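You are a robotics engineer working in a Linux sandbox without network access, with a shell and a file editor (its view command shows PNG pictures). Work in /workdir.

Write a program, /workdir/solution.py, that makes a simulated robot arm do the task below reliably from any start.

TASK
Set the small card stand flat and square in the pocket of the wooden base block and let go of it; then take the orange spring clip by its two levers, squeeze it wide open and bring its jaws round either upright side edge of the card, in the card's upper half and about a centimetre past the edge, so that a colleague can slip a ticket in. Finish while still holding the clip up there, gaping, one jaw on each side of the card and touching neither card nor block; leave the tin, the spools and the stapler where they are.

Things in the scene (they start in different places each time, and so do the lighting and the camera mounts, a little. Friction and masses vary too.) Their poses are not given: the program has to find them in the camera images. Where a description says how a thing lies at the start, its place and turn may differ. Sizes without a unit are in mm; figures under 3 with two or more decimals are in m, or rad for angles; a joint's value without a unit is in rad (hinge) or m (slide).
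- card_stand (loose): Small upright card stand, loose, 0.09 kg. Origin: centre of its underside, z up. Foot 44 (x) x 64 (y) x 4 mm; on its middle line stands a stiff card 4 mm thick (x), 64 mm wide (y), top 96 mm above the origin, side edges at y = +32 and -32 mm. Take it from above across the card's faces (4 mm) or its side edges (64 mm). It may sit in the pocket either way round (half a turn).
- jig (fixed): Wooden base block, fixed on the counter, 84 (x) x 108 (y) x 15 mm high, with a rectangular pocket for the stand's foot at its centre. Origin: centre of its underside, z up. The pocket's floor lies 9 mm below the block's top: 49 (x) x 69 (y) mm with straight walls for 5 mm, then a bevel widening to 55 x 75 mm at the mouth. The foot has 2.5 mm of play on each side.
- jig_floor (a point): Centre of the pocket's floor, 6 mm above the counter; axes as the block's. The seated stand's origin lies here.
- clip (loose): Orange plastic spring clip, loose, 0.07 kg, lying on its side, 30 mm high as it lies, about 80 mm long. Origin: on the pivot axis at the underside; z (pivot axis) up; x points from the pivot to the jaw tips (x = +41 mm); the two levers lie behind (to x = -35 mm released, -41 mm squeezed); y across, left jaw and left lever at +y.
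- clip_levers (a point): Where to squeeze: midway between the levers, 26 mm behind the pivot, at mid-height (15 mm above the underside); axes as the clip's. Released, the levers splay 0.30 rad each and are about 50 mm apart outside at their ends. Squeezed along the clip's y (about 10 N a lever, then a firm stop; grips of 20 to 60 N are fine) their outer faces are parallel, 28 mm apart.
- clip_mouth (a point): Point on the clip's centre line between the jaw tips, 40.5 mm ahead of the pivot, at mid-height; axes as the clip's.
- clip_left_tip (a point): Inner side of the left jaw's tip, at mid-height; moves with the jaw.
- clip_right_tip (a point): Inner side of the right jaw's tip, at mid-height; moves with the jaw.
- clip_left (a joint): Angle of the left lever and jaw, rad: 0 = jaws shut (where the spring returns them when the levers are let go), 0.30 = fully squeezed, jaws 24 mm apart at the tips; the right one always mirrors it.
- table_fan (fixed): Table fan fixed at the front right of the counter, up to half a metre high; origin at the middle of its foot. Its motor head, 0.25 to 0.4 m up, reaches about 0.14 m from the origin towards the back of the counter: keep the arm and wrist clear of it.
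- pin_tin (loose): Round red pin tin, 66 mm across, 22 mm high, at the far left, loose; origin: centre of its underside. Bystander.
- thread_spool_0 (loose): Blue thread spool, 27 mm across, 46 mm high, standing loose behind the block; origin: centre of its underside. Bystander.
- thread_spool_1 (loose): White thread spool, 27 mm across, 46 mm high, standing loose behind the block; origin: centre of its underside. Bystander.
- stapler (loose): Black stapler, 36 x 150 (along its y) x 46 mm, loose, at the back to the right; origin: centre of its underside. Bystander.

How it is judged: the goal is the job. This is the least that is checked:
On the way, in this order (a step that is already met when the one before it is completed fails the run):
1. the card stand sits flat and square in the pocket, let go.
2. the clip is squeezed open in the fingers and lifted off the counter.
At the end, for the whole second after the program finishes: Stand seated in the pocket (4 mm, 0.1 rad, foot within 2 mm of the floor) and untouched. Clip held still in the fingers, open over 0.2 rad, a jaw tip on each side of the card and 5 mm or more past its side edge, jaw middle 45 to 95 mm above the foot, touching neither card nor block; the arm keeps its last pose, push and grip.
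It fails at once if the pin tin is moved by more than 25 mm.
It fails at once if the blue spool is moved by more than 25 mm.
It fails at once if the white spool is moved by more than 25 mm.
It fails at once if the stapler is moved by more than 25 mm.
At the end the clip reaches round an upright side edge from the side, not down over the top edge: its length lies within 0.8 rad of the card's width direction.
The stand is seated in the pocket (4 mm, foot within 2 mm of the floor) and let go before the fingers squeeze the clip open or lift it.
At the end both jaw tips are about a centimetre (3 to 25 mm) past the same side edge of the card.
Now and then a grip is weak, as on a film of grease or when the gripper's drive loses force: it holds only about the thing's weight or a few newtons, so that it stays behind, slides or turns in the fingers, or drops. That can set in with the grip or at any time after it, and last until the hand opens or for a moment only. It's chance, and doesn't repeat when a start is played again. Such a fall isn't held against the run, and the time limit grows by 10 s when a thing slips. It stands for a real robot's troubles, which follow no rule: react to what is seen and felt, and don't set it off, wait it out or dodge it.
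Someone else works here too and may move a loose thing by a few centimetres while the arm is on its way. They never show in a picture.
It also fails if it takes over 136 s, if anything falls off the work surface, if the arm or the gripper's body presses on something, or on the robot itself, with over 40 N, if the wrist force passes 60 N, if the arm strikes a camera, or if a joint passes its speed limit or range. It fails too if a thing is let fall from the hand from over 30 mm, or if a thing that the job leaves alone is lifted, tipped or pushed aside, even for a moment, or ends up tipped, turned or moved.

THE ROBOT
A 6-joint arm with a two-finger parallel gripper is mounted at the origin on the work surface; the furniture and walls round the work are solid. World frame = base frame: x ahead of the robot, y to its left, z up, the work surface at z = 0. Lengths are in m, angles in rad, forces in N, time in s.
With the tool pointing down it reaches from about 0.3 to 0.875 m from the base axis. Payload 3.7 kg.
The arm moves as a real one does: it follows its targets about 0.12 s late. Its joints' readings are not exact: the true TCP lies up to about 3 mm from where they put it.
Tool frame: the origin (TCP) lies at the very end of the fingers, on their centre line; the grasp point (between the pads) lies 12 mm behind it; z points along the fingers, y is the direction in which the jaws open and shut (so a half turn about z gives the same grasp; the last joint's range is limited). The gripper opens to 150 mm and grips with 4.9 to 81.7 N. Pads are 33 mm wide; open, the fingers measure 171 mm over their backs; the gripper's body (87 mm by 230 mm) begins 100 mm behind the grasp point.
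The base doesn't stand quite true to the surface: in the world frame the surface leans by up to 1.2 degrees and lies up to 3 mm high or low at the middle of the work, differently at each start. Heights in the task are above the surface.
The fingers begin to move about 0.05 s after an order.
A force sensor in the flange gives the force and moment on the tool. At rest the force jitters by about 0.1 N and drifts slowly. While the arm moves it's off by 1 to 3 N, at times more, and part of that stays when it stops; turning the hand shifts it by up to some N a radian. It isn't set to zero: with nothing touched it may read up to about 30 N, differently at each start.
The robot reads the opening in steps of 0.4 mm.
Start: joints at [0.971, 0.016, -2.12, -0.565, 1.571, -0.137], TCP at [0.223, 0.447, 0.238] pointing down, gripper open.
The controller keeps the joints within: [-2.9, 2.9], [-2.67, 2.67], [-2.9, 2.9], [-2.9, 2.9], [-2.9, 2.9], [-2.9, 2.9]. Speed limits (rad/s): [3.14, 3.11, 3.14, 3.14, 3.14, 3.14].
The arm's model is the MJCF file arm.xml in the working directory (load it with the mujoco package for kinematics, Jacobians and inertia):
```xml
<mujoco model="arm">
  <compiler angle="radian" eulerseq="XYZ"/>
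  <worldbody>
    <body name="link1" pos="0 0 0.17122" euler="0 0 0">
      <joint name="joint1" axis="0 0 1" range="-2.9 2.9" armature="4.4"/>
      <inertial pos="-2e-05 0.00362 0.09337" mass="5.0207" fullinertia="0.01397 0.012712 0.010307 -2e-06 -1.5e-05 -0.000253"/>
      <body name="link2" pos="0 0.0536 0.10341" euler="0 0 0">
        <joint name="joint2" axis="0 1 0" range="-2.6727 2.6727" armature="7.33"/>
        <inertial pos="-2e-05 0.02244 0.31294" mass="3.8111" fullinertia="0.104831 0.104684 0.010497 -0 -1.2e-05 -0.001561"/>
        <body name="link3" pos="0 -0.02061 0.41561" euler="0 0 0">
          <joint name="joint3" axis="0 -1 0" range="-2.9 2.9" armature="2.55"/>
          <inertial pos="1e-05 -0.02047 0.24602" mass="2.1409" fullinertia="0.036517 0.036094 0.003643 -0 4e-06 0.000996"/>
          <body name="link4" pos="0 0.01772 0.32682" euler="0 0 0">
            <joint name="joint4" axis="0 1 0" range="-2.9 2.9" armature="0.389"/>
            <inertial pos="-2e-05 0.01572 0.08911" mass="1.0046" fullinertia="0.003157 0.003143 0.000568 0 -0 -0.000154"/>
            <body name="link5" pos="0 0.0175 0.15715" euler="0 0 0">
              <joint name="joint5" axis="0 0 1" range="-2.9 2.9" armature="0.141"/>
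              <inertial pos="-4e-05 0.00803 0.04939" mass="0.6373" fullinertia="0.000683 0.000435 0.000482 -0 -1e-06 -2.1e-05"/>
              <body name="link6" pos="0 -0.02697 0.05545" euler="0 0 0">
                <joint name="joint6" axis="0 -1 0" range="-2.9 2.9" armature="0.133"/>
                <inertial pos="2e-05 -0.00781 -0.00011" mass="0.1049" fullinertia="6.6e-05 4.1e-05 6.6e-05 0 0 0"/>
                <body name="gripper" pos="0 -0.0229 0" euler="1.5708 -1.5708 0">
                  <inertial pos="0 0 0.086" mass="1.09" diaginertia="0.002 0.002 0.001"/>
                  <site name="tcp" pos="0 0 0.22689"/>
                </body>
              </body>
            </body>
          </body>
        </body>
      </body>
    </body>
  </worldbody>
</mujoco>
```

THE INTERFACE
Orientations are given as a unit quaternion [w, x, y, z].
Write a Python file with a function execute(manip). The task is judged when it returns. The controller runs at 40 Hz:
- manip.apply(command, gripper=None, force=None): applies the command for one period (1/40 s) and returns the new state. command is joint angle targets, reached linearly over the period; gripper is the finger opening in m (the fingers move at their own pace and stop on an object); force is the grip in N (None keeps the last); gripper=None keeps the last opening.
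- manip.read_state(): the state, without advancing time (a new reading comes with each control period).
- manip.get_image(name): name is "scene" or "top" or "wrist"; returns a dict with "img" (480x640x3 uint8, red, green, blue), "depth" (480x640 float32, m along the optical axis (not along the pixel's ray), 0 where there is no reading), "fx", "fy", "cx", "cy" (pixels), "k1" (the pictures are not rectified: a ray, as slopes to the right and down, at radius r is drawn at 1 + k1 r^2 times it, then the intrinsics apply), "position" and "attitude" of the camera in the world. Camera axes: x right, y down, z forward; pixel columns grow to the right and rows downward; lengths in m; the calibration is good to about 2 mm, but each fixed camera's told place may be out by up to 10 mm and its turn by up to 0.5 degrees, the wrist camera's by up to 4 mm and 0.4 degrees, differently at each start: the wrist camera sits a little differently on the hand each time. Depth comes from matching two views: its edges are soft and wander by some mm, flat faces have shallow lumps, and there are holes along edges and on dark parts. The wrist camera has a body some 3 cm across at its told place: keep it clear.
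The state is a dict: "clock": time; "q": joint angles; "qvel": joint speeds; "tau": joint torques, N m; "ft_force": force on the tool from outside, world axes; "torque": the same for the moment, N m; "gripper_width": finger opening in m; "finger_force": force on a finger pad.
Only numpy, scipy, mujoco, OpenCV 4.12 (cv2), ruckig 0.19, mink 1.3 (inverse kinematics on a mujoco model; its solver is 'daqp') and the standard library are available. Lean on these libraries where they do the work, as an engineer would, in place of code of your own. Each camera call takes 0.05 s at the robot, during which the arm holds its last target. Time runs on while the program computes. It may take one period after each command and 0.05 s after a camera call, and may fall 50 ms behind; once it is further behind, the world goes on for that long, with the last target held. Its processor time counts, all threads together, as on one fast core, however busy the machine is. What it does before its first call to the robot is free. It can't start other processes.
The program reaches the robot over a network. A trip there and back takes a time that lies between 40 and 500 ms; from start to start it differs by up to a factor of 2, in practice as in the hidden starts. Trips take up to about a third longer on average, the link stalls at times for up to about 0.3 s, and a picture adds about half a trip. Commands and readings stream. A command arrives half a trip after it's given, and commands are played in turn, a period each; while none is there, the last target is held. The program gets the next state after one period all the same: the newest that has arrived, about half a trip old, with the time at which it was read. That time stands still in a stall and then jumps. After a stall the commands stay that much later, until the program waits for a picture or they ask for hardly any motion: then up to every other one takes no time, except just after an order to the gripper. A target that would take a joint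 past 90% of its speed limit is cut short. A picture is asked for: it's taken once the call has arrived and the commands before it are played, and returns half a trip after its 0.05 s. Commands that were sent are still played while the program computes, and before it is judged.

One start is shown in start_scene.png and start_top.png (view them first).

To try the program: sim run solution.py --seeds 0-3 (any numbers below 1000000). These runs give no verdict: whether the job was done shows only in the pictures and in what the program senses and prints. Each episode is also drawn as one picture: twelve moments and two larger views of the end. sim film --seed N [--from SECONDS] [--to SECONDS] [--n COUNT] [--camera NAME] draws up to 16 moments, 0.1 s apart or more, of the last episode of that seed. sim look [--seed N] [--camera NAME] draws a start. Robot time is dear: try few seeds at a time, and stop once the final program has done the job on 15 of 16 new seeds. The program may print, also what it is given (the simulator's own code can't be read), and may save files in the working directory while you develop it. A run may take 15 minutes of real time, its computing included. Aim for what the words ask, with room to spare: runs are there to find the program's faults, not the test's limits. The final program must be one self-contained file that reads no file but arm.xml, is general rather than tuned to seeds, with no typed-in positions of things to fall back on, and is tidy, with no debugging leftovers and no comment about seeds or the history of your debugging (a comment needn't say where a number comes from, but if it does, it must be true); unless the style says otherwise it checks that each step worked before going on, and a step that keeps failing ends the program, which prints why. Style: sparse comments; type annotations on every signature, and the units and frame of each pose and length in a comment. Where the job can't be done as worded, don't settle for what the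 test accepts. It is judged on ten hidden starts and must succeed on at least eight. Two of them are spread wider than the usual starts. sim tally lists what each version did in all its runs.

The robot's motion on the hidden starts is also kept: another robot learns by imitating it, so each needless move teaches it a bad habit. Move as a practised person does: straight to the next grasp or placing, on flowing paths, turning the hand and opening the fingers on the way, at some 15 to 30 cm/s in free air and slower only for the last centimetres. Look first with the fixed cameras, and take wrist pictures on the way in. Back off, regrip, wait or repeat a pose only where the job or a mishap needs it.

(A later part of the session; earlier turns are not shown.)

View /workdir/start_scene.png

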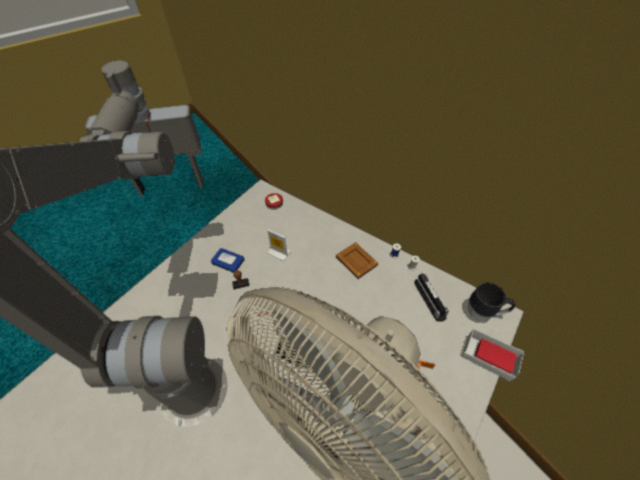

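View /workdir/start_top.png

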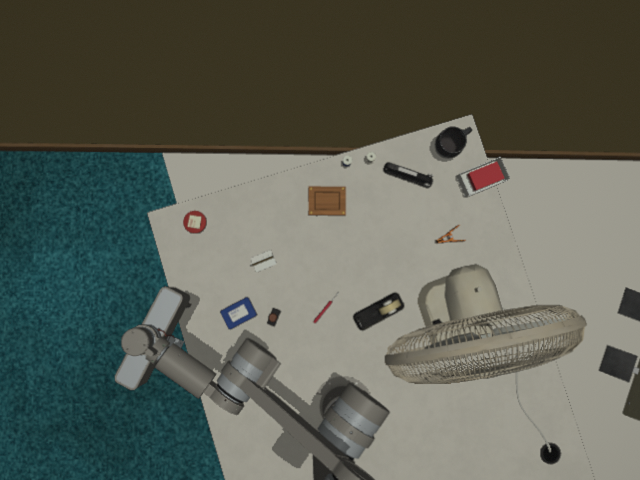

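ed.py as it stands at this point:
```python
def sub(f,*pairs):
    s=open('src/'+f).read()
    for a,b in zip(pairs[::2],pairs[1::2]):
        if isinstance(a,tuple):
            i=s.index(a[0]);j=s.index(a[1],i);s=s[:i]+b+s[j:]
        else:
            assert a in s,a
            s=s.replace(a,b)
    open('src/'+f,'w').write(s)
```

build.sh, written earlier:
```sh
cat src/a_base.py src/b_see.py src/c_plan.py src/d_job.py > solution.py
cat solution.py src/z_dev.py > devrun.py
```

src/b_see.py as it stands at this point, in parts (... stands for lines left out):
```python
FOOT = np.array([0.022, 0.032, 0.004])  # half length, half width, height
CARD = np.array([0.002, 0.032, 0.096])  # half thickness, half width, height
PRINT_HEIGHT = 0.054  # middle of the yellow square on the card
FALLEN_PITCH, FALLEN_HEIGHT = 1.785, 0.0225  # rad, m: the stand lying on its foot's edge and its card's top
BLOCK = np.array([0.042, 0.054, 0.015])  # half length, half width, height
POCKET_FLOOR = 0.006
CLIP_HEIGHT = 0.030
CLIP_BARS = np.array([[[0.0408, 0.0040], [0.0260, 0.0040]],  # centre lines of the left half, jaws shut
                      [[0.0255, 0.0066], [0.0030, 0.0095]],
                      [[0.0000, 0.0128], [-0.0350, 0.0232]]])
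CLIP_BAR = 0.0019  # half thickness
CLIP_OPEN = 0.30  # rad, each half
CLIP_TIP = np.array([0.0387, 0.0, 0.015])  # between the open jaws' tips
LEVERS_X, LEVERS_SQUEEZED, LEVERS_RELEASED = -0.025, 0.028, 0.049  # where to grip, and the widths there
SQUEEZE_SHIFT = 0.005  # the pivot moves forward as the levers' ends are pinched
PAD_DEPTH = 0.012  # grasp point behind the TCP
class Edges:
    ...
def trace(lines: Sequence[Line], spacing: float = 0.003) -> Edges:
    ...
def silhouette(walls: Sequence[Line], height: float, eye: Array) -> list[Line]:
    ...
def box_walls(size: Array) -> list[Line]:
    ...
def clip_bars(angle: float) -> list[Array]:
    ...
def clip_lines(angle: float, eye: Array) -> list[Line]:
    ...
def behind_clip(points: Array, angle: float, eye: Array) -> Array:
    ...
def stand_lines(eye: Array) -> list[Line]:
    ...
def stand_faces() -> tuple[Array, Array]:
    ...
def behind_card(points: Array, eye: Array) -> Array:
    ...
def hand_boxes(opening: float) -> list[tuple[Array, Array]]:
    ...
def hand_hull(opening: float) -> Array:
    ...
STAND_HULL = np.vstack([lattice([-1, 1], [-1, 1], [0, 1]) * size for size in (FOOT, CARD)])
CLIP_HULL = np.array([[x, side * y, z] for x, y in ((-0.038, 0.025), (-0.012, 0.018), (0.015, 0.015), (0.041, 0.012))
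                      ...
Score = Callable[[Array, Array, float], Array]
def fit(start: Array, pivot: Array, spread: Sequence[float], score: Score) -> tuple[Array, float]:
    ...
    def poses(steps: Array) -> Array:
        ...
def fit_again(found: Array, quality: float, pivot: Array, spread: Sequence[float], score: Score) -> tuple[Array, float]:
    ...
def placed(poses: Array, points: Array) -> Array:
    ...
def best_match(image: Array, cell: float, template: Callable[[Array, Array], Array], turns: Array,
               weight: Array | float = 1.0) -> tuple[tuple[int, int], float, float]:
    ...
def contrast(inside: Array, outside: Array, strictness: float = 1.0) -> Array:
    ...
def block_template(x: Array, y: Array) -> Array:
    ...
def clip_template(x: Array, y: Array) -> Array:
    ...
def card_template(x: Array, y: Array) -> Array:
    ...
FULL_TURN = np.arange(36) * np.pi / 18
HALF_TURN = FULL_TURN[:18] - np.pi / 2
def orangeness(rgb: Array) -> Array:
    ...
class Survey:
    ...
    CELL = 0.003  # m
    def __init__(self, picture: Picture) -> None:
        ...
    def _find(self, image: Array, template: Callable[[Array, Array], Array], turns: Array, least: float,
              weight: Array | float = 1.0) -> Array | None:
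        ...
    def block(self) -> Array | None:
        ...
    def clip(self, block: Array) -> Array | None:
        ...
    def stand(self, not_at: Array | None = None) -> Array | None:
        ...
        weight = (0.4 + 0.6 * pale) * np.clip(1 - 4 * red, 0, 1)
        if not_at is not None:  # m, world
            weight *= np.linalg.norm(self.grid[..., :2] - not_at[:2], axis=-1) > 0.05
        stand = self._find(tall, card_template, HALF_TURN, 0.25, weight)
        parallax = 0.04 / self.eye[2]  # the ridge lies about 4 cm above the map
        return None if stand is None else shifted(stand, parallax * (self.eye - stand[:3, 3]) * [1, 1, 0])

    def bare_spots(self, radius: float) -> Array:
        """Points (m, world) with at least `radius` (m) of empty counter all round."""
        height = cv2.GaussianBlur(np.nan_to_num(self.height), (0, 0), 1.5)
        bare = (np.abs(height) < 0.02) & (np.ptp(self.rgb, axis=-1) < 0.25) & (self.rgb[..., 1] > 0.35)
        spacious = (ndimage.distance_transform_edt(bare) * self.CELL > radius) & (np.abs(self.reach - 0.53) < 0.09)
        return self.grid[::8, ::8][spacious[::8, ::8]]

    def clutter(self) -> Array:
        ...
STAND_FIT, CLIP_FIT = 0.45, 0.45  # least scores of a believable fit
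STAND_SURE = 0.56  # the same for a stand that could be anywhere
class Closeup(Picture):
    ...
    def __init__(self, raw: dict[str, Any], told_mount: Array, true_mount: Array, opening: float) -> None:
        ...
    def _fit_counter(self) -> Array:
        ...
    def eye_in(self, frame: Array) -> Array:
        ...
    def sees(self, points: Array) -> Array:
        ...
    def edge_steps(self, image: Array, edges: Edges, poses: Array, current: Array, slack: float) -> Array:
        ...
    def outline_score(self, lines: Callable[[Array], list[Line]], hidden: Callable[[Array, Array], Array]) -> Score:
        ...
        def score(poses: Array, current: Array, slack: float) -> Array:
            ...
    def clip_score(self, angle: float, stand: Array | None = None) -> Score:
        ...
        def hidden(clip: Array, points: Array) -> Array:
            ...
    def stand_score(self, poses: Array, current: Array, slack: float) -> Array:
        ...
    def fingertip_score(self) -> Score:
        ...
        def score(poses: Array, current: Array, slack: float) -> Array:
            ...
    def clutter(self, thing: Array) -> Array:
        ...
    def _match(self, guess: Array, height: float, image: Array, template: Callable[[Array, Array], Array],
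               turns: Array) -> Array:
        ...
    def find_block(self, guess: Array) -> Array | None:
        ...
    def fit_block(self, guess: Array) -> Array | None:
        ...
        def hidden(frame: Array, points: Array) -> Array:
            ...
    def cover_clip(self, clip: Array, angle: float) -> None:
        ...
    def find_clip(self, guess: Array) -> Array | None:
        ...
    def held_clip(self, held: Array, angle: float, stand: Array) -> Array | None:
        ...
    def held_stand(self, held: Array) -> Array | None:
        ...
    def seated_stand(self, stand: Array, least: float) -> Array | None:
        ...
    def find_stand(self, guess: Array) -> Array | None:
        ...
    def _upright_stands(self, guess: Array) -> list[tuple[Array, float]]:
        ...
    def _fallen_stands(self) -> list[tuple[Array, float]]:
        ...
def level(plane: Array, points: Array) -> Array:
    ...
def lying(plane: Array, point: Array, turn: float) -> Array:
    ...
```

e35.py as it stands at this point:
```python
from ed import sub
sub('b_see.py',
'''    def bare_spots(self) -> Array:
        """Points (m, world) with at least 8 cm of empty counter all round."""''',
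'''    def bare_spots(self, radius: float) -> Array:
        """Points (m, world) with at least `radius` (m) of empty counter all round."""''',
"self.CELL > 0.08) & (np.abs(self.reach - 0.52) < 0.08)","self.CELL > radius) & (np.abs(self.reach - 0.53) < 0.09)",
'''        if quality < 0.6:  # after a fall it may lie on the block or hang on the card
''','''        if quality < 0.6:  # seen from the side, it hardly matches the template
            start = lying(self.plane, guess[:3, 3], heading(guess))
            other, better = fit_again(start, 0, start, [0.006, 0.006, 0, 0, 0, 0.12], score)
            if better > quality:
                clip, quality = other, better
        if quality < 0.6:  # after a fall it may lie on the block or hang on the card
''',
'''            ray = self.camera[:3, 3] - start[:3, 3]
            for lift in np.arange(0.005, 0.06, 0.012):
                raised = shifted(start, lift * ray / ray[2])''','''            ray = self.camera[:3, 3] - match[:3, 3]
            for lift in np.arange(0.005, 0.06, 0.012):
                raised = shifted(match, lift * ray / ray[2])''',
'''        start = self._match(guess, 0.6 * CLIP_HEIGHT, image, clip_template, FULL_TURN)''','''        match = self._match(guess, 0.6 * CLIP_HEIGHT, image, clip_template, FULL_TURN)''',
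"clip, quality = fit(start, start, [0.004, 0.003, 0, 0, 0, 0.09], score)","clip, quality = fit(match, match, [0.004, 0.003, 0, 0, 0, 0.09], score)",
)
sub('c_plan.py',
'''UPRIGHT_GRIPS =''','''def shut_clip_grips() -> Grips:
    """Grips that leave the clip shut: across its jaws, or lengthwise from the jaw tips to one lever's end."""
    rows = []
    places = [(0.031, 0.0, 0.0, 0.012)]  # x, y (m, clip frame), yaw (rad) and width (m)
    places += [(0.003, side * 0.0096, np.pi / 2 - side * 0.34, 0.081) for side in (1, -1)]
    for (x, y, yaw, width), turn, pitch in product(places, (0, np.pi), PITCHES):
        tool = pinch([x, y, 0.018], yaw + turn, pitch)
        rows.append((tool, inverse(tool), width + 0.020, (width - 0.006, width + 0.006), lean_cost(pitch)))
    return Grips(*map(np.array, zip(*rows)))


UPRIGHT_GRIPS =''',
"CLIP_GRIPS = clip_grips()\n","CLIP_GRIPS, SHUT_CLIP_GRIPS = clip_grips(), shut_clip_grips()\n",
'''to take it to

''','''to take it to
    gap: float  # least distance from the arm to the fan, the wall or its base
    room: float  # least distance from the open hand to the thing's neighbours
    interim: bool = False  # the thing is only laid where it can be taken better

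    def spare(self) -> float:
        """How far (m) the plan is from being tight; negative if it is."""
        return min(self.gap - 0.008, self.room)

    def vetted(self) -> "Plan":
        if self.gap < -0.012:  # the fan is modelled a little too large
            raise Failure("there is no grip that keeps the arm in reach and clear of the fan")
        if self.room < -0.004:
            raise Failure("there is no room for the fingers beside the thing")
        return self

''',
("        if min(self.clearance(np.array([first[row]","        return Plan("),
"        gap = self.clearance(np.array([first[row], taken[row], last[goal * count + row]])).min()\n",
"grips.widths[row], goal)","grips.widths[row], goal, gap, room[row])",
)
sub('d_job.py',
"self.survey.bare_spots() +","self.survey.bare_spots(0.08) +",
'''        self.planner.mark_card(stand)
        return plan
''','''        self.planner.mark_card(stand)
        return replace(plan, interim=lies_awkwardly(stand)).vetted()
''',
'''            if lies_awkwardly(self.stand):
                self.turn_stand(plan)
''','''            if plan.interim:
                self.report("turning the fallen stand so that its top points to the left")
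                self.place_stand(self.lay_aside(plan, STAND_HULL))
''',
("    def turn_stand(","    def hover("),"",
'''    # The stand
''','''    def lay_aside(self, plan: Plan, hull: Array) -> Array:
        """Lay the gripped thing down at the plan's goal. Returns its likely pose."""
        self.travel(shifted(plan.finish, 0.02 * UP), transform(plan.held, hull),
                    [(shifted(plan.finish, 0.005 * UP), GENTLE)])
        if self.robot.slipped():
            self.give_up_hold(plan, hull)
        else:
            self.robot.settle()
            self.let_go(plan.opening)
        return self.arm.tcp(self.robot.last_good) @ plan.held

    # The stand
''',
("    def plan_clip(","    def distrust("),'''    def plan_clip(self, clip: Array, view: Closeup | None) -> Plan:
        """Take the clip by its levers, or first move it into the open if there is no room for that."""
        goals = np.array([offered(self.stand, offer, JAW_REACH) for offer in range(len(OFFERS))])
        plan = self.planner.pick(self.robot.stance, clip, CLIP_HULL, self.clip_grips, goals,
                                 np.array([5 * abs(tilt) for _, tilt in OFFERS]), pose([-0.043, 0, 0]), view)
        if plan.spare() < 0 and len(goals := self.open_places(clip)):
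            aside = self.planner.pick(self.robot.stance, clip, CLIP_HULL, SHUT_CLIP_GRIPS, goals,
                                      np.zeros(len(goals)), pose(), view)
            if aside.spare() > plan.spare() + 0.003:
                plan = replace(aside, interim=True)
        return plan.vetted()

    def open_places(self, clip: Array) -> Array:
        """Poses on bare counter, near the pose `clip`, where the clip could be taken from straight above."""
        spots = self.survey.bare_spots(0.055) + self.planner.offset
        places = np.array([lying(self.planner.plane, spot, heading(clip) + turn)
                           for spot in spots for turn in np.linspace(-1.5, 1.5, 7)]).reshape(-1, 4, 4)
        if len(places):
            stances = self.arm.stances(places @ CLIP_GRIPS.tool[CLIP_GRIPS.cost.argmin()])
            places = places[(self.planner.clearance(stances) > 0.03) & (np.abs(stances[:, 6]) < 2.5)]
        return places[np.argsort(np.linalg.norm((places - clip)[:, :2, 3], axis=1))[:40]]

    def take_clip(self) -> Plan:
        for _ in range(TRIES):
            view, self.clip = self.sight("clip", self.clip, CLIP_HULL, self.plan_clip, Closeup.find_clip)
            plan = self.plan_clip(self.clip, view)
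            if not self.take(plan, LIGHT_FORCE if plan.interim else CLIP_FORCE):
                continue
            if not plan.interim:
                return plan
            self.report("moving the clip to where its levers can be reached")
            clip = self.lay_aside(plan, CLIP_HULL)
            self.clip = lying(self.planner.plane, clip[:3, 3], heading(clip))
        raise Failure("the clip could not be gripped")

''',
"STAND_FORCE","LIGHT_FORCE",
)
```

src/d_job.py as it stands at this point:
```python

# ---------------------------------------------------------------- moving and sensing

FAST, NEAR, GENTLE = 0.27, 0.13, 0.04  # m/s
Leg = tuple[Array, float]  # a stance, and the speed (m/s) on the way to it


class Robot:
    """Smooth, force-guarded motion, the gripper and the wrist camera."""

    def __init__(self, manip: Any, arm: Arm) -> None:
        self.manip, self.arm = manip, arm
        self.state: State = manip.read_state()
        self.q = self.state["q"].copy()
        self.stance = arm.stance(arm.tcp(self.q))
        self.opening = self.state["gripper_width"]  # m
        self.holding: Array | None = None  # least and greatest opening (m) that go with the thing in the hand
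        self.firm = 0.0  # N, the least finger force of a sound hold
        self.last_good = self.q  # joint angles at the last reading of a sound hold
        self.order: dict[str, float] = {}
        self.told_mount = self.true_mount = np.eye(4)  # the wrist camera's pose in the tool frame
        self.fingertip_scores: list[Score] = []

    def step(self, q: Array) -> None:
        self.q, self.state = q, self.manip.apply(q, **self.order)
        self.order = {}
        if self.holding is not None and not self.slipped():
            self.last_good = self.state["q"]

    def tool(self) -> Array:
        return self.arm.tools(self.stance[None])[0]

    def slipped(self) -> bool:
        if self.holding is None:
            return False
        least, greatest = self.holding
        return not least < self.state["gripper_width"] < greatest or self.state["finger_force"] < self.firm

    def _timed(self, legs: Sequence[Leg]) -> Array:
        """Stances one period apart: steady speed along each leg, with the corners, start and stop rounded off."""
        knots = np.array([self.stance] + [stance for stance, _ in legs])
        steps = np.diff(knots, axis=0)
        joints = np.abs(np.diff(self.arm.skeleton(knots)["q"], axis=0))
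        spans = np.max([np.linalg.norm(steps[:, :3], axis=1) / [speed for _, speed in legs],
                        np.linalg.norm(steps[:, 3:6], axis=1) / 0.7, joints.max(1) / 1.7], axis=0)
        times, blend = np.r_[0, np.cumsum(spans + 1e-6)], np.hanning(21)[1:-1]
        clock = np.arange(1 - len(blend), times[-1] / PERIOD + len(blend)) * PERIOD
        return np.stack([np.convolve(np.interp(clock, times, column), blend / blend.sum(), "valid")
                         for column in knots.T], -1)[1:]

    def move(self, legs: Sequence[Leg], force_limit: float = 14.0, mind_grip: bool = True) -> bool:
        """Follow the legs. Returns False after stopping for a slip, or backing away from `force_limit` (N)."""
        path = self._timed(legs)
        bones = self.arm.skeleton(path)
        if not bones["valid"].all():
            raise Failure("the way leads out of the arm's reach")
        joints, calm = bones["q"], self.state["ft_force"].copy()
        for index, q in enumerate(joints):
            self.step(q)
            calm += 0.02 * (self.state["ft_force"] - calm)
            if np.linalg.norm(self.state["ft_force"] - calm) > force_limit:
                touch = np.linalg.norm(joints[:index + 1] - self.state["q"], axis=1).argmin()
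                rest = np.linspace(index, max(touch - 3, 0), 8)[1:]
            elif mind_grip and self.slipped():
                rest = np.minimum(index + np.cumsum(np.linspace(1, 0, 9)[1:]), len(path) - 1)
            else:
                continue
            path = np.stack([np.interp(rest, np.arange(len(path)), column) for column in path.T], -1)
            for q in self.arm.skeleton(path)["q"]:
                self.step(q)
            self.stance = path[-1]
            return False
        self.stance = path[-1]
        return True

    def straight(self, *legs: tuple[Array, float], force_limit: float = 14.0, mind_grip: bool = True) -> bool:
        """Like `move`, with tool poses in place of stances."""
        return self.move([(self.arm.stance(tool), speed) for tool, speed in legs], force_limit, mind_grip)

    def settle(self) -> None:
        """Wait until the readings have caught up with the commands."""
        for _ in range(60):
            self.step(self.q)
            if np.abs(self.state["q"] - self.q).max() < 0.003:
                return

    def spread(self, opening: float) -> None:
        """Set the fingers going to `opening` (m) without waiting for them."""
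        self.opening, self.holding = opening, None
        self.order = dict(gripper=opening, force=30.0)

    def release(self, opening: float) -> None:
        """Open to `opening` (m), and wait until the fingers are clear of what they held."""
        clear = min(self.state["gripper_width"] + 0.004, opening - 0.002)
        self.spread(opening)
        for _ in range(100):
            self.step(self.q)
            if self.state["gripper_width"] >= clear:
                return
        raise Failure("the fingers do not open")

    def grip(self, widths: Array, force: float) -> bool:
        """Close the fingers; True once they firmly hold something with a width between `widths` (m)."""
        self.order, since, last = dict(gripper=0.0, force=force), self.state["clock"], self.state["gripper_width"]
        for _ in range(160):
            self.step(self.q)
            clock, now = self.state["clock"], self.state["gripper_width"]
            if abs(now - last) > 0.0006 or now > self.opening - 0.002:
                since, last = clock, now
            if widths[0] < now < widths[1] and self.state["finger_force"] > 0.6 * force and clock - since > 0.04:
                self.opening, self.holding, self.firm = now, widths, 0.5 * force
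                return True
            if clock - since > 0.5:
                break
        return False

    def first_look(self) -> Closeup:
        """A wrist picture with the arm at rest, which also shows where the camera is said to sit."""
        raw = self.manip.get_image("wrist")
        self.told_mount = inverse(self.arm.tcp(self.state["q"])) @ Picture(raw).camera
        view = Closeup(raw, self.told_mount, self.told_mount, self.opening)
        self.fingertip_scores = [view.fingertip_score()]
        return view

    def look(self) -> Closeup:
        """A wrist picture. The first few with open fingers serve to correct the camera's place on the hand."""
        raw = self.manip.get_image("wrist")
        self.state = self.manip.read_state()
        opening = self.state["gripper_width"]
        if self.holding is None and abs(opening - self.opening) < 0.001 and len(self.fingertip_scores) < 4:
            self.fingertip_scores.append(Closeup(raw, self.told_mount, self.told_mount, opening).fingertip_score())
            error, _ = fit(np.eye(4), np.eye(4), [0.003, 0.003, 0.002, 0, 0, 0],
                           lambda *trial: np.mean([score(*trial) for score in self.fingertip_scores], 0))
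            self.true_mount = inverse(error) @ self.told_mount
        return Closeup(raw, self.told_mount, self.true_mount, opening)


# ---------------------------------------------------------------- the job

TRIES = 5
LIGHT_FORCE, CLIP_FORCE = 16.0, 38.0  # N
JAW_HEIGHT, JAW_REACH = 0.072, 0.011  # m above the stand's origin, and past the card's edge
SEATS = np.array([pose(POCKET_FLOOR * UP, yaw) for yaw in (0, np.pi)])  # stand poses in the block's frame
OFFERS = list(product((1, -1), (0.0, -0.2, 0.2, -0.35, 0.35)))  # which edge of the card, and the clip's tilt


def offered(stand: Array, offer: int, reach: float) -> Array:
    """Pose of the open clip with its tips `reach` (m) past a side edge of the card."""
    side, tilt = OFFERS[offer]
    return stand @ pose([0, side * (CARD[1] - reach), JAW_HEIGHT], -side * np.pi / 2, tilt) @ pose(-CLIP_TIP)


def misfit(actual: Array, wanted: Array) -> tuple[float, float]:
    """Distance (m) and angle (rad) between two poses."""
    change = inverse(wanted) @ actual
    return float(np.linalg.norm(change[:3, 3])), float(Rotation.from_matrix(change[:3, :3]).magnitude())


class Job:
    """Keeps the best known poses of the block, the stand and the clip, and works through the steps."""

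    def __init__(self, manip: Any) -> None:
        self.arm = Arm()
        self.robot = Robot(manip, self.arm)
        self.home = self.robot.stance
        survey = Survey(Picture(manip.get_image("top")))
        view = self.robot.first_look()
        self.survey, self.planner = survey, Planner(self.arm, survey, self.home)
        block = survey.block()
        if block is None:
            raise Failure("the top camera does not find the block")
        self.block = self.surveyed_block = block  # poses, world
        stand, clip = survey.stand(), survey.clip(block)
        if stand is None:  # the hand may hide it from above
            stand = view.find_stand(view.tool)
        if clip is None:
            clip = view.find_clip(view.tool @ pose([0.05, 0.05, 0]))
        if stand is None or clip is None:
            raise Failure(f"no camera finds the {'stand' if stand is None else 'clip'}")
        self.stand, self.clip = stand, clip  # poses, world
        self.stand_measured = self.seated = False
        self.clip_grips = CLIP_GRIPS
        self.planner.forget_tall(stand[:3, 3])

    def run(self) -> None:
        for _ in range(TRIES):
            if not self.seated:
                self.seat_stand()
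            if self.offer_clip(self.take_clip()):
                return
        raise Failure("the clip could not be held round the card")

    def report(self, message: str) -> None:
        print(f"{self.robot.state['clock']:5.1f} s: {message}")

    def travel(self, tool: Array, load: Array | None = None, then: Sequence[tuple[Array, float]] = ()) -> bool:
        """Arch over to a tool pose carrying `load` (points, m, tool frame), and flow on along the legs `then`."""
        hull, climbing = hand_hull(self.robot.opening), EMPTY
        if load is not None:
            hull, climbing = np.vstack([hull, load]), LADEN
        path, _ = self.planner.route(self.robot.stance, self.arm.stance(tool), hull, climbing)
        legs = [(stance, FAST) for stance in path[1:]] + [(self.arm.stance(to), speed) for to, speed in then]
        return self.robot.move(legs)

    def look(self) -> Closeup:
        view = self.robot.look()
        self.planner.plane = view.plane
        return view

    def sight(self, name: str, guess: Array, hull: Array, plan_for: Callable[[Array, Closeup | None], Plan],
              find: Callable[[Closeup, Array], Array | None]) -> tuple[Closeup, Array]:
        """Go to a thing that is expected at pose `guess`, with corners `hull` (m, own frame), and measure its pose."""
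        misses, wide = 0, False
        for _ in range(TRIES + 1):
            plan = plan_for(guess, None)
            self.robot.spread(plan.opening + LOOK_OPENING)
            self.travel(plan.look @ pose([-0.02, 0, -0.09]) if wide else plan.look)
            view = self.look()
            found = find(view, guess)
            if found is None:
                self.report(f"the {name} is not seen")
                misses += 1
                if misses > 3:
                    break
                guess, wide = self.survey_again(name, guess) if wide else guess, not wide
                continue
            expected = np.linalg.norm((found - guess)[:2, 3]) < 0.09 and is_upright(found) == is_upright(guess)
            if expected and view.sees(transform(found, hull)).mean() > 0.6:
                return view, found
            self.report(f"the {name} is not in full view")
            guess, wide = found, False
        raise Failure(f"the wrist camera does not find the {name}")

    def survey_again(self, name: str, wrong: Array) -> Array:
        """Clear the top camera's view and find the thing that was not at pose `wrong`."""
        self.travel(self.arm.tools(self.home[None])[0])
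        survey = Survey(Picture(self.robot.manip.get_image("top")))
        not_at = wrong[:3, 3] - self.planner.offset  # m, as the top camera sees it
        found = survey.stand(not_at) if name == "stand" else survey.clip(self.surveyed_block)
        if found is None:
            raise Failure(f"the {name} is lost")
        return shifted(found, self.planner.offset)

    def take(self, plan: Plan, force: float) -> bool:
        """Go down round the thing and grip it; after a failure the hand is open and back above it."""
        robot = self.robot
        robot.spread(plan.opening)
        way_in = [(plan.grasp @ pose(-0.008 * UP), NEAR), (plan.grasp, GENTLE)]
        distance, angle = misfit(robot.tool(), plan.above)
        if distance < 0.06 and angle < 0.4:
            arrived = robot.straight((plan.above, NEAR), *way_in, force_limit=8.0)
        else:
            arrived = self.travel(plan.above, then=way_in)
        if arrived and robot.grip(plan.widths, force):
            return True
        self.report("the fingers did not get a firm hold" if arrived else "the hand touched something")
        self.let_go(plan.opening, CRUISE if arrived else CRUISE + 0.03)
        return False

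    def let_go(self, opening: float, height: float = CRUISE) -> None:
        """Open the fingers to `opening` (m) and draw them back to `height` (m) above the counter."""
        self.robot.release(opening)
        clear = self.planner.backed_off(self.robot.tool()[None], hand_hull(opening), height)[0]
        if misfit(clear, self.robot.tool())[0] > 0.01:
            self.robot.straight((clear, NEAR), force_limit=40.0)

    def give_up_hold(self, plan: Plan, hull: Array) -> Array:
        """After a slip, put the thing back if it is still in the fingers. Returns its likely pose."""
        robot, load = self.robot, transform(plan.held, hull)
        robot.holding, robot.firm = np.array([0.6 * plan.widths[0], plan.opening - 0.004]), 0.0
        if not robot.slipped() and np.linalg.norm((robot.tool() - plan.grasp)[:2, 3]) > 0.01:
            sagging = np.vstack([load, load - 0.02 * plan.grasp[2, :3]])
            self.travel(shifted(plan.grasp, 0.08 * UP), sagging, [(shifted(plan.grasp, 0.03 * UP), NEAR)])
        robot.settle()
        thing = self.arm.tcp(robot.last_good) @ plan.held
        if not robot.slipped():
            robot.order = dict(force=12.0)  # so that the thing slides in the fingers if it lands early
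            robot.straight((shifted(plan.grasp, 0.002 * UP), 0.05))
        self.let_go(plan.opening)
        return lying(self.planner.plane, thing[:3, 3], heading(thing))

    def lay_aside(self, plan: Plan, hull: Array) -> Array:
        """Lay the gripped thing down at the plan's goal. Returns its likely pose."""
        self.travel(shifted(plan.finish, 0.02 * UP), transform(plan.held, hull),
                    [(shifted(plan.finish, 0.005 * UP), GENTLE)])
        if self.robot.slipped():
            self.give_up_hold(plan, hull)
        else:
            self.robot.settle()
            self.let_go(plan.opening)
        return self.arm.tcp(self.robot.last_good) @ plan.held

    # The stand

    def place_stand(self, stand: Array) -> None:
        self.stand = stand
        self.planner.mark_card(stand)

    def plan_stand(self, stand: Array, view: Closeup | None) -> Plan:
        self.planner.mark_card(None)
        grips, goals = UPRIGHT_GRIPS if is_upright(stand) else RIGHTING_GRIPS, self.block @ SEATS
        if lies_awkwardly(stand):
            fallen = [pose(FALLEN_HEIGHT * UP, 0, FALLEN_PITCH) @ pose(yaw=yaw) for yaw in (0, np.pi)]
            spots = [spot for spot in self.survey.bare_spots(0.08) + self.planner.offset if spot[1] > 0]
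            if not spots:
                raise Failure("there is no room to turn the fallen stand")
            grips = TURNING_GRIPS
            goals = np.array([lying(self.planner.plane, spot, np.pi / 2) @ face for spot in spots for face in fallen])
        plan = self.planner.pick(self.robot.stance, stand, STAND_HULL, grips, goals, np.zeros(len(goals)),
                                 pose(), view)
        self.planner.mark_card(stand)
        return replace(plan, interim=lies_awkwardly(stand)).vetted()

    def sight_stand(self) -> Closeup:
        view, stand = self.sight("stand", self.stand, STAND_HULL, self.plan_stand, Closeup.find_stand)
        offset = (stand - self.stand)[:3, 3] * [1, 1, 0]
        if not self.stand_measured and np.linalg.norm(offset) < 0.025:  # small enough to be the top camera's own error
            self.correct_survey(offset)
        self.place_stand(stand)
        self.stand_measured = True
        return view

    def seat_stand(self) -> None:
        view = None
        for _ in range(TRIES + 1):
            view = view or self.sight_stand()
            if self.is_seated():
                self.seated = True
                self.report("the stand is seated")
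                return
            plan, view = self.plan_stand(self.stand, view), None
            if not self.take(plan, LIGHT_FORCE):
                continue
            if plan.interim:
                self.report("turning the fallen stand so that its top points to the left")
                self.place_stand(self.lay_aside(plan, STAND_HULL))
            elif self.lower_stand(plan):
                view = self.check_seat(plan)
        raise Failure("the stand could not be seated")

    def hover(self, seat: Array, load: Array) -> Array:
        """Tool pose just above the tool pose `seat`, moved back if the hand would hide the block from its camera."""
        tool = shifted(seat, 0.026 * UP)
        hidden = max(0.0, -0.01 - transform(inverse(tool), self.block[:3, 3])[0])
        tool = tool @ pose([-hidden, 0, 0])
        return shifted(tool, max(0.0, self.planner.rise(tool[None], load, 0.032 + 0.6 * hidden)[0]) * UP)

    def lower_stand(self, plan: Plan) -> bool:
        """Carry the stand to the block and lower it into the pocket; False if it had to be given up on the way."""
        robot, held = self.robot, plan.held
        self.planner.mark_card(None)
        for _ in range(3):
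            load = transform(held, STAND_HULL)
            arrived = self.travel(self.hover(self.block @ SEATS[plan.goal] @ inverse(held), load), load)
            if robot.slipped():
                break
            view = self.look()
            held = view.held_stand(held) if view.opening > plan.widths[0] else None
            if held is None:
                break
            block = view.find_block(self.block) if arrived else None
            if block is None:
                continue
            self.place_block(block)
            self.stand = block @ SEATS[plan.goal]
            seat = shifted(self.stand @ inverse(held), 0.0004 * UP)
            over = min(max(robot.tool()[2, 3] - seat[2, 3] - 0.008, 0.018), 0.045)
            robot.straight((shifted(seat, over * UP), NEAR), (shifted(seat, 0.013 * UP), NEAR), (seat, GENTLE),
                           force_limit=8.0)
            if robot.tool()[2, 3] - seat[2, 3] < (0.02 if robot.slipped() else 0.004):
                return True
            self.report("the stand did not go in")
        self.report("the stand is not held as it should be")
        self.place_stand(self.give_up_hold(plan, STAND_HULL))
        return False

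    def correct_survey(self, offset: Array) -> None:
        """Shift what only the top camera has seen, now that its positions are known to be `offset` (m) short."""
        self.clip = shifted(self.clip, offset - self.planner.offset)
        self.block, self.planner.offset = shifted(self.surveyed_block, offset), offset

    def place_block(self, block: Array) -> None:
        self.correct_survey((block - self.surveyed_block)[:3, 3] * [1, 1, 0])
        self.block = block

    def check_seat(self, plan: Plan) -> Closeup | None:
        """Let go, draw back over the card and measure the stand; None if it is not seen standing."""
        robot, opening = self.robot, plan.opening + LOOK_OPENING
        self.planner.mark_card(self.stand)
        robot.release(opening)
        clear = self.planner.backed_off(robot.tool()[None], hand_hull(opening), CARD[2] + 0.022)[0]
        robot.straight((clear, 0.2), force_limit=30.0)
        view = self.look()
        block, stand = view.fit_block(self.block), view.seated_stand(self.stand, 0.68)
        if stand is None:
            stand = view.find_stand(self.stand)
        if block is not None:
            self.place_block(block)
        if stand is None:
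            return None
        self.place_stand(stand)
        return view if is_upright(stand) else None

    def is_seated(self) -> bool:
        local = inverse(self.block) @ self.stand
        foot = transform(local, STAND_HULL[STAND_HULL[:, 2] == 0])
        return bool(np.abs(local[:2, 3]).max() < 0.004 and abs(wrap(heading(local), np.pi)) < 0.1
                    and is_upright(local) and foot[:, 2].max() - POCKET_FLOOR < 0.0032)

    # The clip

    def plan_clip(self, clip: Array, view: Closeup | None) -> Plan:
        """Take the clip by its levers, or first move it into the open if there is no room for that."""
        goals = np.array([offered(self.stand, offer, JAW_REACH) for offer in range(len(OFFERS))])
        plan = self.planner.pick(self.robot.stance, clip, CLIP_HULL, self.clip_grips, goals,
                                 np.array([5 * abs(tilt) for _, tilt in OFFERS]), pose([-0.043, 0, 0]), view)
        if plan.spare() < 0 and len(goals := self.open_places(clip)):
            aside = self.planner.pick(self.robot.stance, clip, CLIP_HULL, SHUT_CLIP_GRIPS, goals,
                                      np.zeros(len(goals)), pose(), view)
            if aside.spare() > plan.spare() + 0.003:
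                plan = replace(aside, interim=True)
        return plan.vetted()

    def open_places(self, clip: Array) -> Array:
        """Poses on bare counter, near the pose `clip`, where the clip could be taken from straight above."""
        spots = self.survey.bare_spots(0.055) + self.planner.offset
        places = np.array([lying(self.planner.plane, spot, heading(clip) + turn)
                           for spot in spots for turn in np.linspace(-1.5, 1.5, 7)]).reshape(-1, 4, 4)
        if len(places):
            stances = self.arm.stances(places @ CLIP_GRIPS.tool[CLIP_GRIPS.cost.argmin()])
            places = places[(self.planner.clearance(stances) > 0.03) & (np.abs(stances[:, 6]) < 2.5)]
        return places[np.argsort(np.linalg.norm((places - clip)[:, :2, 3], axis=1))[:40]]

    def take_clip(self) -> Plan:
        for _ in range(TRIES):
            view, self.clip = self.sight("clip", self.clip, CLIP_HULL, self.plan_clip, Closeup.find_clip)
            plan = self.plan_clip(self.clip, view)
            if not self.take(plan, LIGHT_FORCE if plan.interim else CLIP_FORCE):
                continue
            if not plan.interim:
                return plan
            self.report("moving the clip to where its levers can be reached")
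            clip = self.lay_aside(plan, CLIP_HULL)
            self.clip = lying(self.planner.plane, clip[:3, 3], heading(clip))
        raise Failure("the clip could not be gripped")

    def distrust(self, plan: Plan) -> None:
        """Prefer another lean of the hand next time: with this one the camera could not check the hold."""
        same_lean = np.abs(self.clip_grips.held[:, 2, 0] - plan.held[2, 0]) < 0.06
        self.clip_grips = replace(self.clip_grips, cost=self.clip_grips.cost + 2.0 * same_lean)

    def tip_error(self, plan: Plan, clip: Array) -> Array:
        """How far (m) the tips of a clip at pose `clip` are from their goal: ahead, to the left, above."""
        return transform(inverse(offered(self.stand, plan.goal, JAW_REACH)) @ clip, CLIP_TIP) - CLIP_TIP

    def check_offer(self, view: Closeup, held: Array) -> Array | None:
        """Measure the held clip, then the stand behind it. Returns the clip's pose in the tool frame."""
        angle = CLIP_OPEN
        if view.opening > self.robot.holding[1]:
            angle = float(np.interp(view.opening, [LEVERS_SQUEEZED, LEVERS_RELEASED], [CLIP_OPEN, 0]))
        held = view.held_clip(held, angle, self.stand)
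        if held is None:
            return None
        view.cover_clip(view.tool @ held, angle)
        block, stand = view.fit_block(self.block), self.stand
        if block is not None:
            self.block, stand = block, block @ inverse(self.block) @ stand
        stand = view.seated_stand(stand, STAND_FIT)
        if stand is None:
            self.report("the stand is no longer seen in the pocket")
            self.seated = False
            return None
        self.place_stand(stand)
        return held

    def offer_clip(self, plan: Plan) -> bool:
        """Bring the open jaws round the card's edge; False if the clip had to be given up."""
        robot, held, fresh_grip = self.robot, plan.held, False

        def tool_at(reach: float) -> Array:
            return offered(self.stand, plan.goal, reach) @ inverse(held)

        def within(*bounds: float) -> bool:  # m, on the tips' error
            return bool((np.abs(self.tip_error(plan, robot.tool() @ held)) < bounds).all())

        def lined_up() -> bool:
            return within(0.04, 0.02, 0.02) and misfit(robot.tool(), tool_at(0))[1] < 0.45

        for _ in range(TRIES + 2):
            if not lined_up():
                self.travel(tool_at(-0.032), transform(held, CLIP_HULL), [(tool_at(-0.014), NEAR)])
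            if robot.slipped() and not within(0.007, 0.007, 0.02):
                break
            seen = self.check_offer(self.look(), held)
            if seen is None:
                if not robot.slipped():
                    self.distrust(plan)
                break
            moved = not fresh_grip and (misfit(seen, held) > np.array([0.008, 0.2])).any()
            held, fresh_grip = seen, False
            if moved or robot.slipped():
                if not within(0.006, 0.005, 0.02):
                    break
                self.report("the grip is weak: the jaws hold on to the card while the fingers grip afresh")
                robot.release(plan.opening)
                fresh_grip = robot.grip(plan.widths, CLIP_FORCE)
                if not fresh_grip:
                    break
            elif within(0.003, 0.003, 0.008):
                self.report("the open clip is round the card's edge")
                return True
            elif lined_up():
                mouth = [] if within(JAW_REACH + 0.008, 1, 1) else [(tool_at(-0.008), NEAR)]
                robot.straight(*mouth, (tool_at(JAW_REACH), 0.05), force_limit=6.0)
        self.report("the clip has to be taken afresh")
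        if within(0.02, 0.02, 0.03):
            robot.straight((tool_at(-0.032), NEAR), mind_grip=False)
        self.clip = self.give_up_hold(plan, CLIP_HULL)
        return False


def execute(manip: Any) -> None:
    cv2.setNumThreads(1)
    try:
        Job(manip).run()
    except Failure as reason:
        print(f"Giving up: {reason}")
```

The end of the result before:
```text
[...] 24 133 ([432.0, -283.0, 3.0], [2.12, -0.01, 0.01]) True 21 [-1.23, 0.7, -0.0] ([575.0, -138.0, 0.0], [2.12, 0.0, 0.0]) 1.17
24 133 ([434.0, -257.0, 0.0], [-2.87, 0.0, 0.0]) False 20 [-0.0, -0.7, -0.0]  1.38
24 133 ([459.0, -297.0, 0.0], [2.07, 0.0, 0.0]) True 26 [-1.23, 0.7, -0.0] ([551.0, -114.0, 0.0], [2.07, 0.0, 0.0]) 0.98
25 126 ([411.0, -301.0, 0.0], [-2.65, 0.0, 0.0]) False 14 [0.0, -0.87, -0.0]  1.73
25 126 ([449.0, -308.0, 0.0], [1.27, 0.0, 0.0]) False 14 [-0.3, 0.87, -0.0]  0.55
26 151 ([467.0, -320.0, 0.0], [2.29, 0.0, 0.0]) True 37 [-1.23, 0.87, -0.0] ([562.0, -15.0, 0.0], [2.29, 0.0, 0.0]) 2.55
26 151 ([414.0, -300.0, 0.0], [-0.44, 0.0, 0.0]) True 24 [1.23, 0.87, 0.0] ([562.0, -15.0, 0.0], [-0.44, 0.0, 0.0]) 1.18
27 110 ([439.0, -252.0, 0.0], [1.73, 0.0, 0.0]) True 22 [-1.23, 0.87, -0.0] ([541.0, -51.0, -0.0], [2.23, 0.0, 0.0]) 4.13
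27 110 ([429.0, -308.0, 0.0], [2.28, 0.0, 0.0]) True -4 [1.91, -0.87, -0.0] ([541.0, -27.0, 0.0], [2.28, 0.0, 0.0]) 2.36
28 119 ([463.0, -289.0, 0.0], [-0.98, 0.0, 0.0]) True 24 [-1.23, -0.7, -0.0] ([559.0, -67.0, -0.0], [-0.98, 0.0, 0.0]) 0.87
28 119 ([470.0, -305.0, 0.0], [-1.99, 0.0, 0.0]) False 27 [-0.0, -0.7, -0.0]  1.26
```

```bash
cd /workdir && cat > e36.py <<'EOF'
from ed import sub
sub('b_see.py','''    def bare_spots(self, radius: float) -> Array:
        """Points (m, world) with at least `radius` (m) of empty counter all round."""''','''    def bare_spots(self) -> Array:
        """Points (m, world) with at least 75 mm of empty counter all round."""''',"self.CELL > radius","self.CELL > 0.075")
sub('d_job.py',"bare_spots(0.08)","bare_spots()","bare_spots(0.055)","bare_spots()")
EOF
python e36.py && sh build.sh
(cat devrun.py; cat <<'EOF'
CLIP_GRIPS.cost+=30*(np.abs(CLIP_GRIPS.tool[:,0,2]+np.sin(.873))>.03)
EOF
) > f1.py
(cat devrun.py; cat <<'EOF'
_la=Job.lay_aside
def la(s,*a): Plan.spare=_sp;return _la(s,*a)
_sp=Plan.spare
Job.lay_aside=la
Plan.spare=lambda s: -1 if s.widths[0]>.02 and s.widths[0]<.03 else 0
SHUT_CLIP_GRIPS.cost+=30*(SHUT_CLIP_GRIPS.opening>.05)+30*(np.abs(SHUT_CLIP_GRIPS.tool[:,0,2]+np.sin(.7))>.03)
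EOF
) > f2.py
(sim run devrun.py --seeds 105 >l1.txt 2>&1 &  sim run f1.py --seeds 103 > l2.txt 2>&1 & sim run f2.py --seeds 107 > l3.txt 2>&1; wait); cat l1.txt l2.txt l3.txt | grep -v "look \[" | cut -c1-190
```

```text
seed 105: ran (30.01 s, 2.52 s of it while the program computed)
  peaks (forces smoothed over 0.04 s; joint_speed as a share of its limit): {'wrist_N': 6.16, 'joint_speed': 0.54}; upsets: ['card_stand was moved 29 mm at 2.7 s']
  printed:
    data/r_1799220661.610.pkl
       pick ([1.571, 0.0, -0.0], np.int64(0), np.float64(0.044), [165.0, 162.0, 62.0]) 
       find_stand (([478.3, 381.2, 2.0], [-0.044, 0.008, -0.003]), 'd', [11.8, -1.3, 2.0]) [0.85]
       is_seated ([-45.5, 246.5, 2.0], [-0.044, 0.008, -0.003]) 
       pick ([1.571, 0.0, -0.0], np.int64(0), np.float64(0.044), [173.0, 170.0, 62.0]) 
       grip (True, 5.65, 0.0049, 16.0) 
       held_stand ([-0.9, -0.1, -0.4], [0.004, 0.013, 0.001]) [0.72]
       fit_block (([502.6, 114.1, 2.2], [0.009, 0.011, -0.004]), 'd', [0.7, -2.6, 0.0]) [0.69]
       fit_block (([502.4, 114.5, 2.2], [0.013, 0.011, -0.004]), 'd', [-0.2, 0.4, -0.1]) [0.85]
       seated_stand (([502.9, 113.2, 8.1], [-0.014, 0.013, -0.002]), 'd', [0.2, -0.9, -0.1]) [0.85]
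       is_seated ([0.4, -1.3, 6.0], [-0.027, 0.003, 0.001]) 
     11.0 s: the stand is seated
       pick ([-0.136, -0.507, 0.275], np.int64(5), np.float64(0.066), [3.0, -16.0, 45.0]) 
       pick ([-1.231, 0.698, -0.0], np.int64(2), np.float64(0.101), [44.0, 23.0, 103.0]) 
       find_clip (([431.9, -282.2, 5.3], [2.115, -0.007, 0.011]), 'd', [-1.4, -0.7, 5.3]) [0.76]
       pick ([-0.136, -0.507, 0.275], np.int64(5), np.float64(0.066), [2.0, -12.0, 44.0]) 
       pick ([-1.231, 0.698, 0.0], np.int64(3), np.float64(0.101), [44.0, 22.0, 103.0]) 
       grip (True, 16.3667, 0.0815, 16.0) 
     16.4 s: moving the clip to where its levers can be reached
       pick ([0.0, 0.0, -0.0], np.int64(5), np.float64(0.066), [32.0, 35.0, 18.0]) 
       find_clip (([550.9, -112.9, 1.8], [2.112, -0.003, 0.014]), 'd', [0.5, 0.9, -1.9]) [0.94]
       pick ([0.0, 0.0, -0.0], np.int64(5), np.float64(0.066), [33.0, 36.0, 18.0]) 
       grip (True, 24.6167, 0.0268, 37.9) 
       held_clip ([0.4, -0.0, 0.8], [0.001, 0.039, -0.001]) [0.89]
       fit_block (([501.3, 114.7, 1.8], [0.01, 0.012, -0.003]), 'd', [-1.0, 0.2, -0.4]) [0.87]
       seated_stand (([501.3, 111.7, 7.9], [-0.007, 0.018, -0.003]), 'd', [-0.5, -1.7, 0.1]) [0.71]
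       held_clip ([-0.1, -0.0, -0.5], [0.001, 0.006, -0.006]) [0.86]
       fit_block (([501.5, 114.7, 1.7], [0.011, 0.011, -0.004]), 'd', [0.2, -0.0, -0.1]) [0.87]
       seated_stand (([501.5, 111.9, 8.0], [-0.007, 0.019, -0.001]), 'd', [-0.0, 0.3, 0.2]) [0.74]
     28.3 s: the open clip is round the card's edge
seed 105 drawn, picture: /workdir/pics/film_56_105.png
1 run
seed 103: ran (26.81 s, 2.48 s of it while the program computed)
  peaks (forces smoothed over 0.04 s; joint_speed as a share of its limit): {'wrist_N': 5.62, 'joint_speed': 0.4}; upsets: ['card_stand was moved 18 mm at 4.5 s']
  printed:
    data/r_1799220661.291.pkl
       pick ([-0.0, 0.524, -0.0], np.int64(0), np.float64(0.086), [64.0, 42.0, 86.0]) 
       find_stand (([588.9, -275.3, -0.8], [0.888, -0.003, -0.008]), 'd', [-3.0, -43.4, -0.8]) [0.79]
       is_seated ([61.6, -310.0, -0.8], [0.539, -0.003, -0.008]) 
       pick ([-0.0, 0.524, -0.0], np.int64(0), np.float64(0.086), [50.0, 26.0, 86.0]) 
       grip (True, 7.7583, 0.0639, 16.0) 
       held_stand ([-0.1, 0.2, -0.8], [0.007, -0.004, -0.0]) [0.88]
       fit_block (([420.8, -29.5, -2.3], [0.36, -0.007, -0.006]), 'd', [-6.2, -2.5, -0.0]) [0.66]
       fit_block (([420.5, -29.7, -2.4], [0.359, -0.007, -0.006]), 'd', [-0.2, -0.2, -0.2]) [0.66]
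       seated_stand (([420.5, -30.2, 3.4], [0.364, -0.01, -0.008]), 'd', [-0.2, -0.7, -0.4]) [0.84]
       is_seated ([-0.2, -0.5, 5.8], [0.005, -0.002, -0.002]) 
     13.6 s: the stand is seated
       pick ([0.0, 0.873, -0.0], np.int64(5), np.float64(0.066), [97.0, 31.0, 40.0]) 
       find_clip (([552.9, 236.4, 0.1], [2.352, 0.009, -0.008]), 'd', [3.4, 2.1, 0.1]) [0.69]
       pick ([0.0, 0.873, -0.0], np.int64(5), np.float64(0.066), [101.0, 49.0, 40.0]) 
       grip (True, 20.025, 0.0265, 38.0) 
       held_clip ([0.4, 0.7, 0.8], [0.001, 0.063, 0.019]) [0.68]
       fit_block (([422.9, -29.6, -2.1], [0.355, -0.008, -0.005]), 'd', [2.3, 0.1, 0.4]) [0.68]
       seated_stand (([421.7, -29.8, 4.2], [0.36, -0.009, -0.002]), 'd', [-1.1, 0.3, 0.5]) [0.89]
       held_clip ([-0.0, -0.0, 0.5], [0.0, 0.011, -0.001]) [0.7]
       fit_block (([422.9, -29.7, -2.1], [0.355, -0.009, -0.005]), 'd', [0.0, -0.2, -0.1]) [0.65]
       seated_stand (([421.7, -29.8, 3.9], [0.356, -0.01, -0.004]), 'd', [-0.0, 0.2, -0.3]) [0.78]
     25.0 s: the open clip is round the card's edge
seed 103 drawn, picture: /workdir/pics/film_58_103.png
1 run
seed 107: ran (45.15 s, 4.47 s of it while the program computed)
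  peaks (forces smoothed over 0.04 s; joint_speed as a share of its limit): {'wrist_N': 6.44, 'joint_speed': 0.54}
  printed:
    data/r_1799220661.534.pkl
       pick ([-1.571, 0.0, -0.0], np.int64(0), np.float64(0.044), [176.0, 170.0, 61.0]) 
       find_stand (([436.8, 355.8, 1.1], [0.54, 0.004, -0.012]), 'd', [0.1, 12.2, 1.1]) [0.74]
       is_seated ([-71.1, 375.7, 1.1], [0.365, 0.004, -0.012]) 
       pick ([-1.571, 0.0, 0.0], np.int64(0), np.float64(0.044), [169.0, 163.0, 60.0]) 
       grip (True, 5.7667, 0.0049, 16.0) 
       held_stand ([0.8, 0.6, -1.3], [-0.004, -0.012, 0.003]) [0.76]
       fit_block (([574.1, -4.6, 2.1], [0.237, 0.005, -0.014]), 'd', [-0.1, -0.7, 0.0]) [0.83]
       fit_block (([573.9, -5.0, 2.1], [0.24, 0.005, -0.014]), 'd', [-0.1, -0.4, 0.1]) [0.83]
       seated_stand (([573.1, -4.3, 7.8], [0.241, 0.004, -0.014]), 'd', [-0.9, 0.2, -0.2]) [0.84]
       is_seated ([-0.6, 0.7, 5.7], [0.0, -0.001, 0.0]) 
     11.6 s: the stand is seated
       pick ([0.0, -0.524, -0.0], np.int64(0), np.float64(0.066), [57.0, 28.0, 133.0]) 
       pick ([-0.0, -0.698, -0.0], np.int64(0), np.float64(0.032), [53.0, 20.0, 80.0]) 
       find_clip (([509.7, -258.1, 3.4], [-2.749, -0.016, 0.007]), 'd', [-1.2, -1.1, 3.4]) [0.89]
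       pick ([0.0, -0.524, -0.0], np.int64(0), np.float64(0.066), [59.0, 31.0, 133.0]) 
       pick ([-0.0, -0.698, -0.0], np.int64(0), np.float64(0.032), [55.0, 22.0, 78.0]) 
       grip (False, 17.4333, 0.0201, 15.8) 
     17.4 s: the fingers did not get a firm hold
       pick ([0.0, -0.524, -0.0], np.int64(0), np.float64(0.066), [59.0, 31.0, 133.0]) 
       pick ([-0.0, -0.698, -0.0], np.int64(0), np.float64(0.032), [55.0, 22.0, 78.0]) 
       find_clip (([509.8, -258.7, 3.4], [-2.742, -0.016, 0.007]), 'd', [0.1, -0.6, -0.0]) [0.9]
       pick ([0.0, -0.524, -0.0], np.int64(0), np.float64(0.066), [59.0, 31.0, 133.0]) 
       pick ([0.0, -0.698, -0.0], np.int64(0), np.float64(0.032), [56.0, 22.0, 78.0]) 
       grip (False, 23.5417, 0.0201, 15.7) 
     23.5 s: the fingers did not get a firm hold
       pick ([0.0, -0.524, -0.0], np.int64(0), np.float64(0.066), [59.0, 31.0, 133.0]) 
       pick ([0.0, -0.698, -0.0], np.int64(0), np.float64(0.032), [56.0, 22.0, 78.0]) 
       find_clip (([509.9, -259.2, 3.5], [-2.738, -0.016, 0.007]), 'd', [0.1, -0.5, 0.1]) [0.9]
       pick ([0.0, -0.524, -0.0], np.int64(0), np.float64(0.066), [59.0, 31.0, 133.0]) 
       pick ([-0.0, -0.698, -0.0], np.int64(0), np.float64(0.032), [56.0, 22.0, 78.0]) 
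       grip (False, 29.625, 0.0201, 15.8) 
     29.6 s: the fingers did not get a firm hold
       pick ([0.0, -0.524, -0.0], np.int64(0), np.float64(0.066), [59.0, 31.0, 133.0]) 
       pick ([-0.0, -0.698, -0.0], np.int64(0), np.float64(0.032), [56.0, 22.0, 78.0]) 
       find_clip (([510.0, -259.8, 3.5], [-2.733, -0.016, 0.006]), 'd', [0.1, -0.5, -0.0]) [0.9]
       pick ([-0.0, -0.524, -0.0], np.int64(0), np.float64(0.066), [60.0, 31.0, 133.0]) 
       pick ([-0.0, -0.698, -0.0], np.int64(0), np.float64(0.032), [56.0, 22.0, 78.0]) 
       grip (False, 35.7417, 0.0201, 15.8) 
     35.7 s: the fingers did not get a firm hold
       pick ([-0.0, -0.524, -0.0], np.int64(0), np.float64(0.066), [60.0, 31.0, 133.0]) 
       pick ([-0.0, -0.698, -0.0], np.int64(0), np.float64(0.032), [56.0, 22.0, 78.0]) 
       find_clip (([510.1, -260.3, 3.4], [-2.728, -0.016, 0.006]), 'd', [0.1, -0.5, -0.0]) [0.9]
       pick ([0.0, -0.524, -0.0], np.int64(0), np.float64(0.066), [60.0, 31.0, 133.0]) 
       pick ([0.0, -0.698, -0.0], np.int64(1), np.float64(0.032), [56.0, 22.0, 78.0]) 
       grip (False, 41.8583, 0.0201, 15.8) 
     41.9 s: the fingers did not get a firm hold
    Giving up: the clip could not be gripped
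seed 107 drawn, picture: /workdir/pics/film_57_107.png
1 run
```

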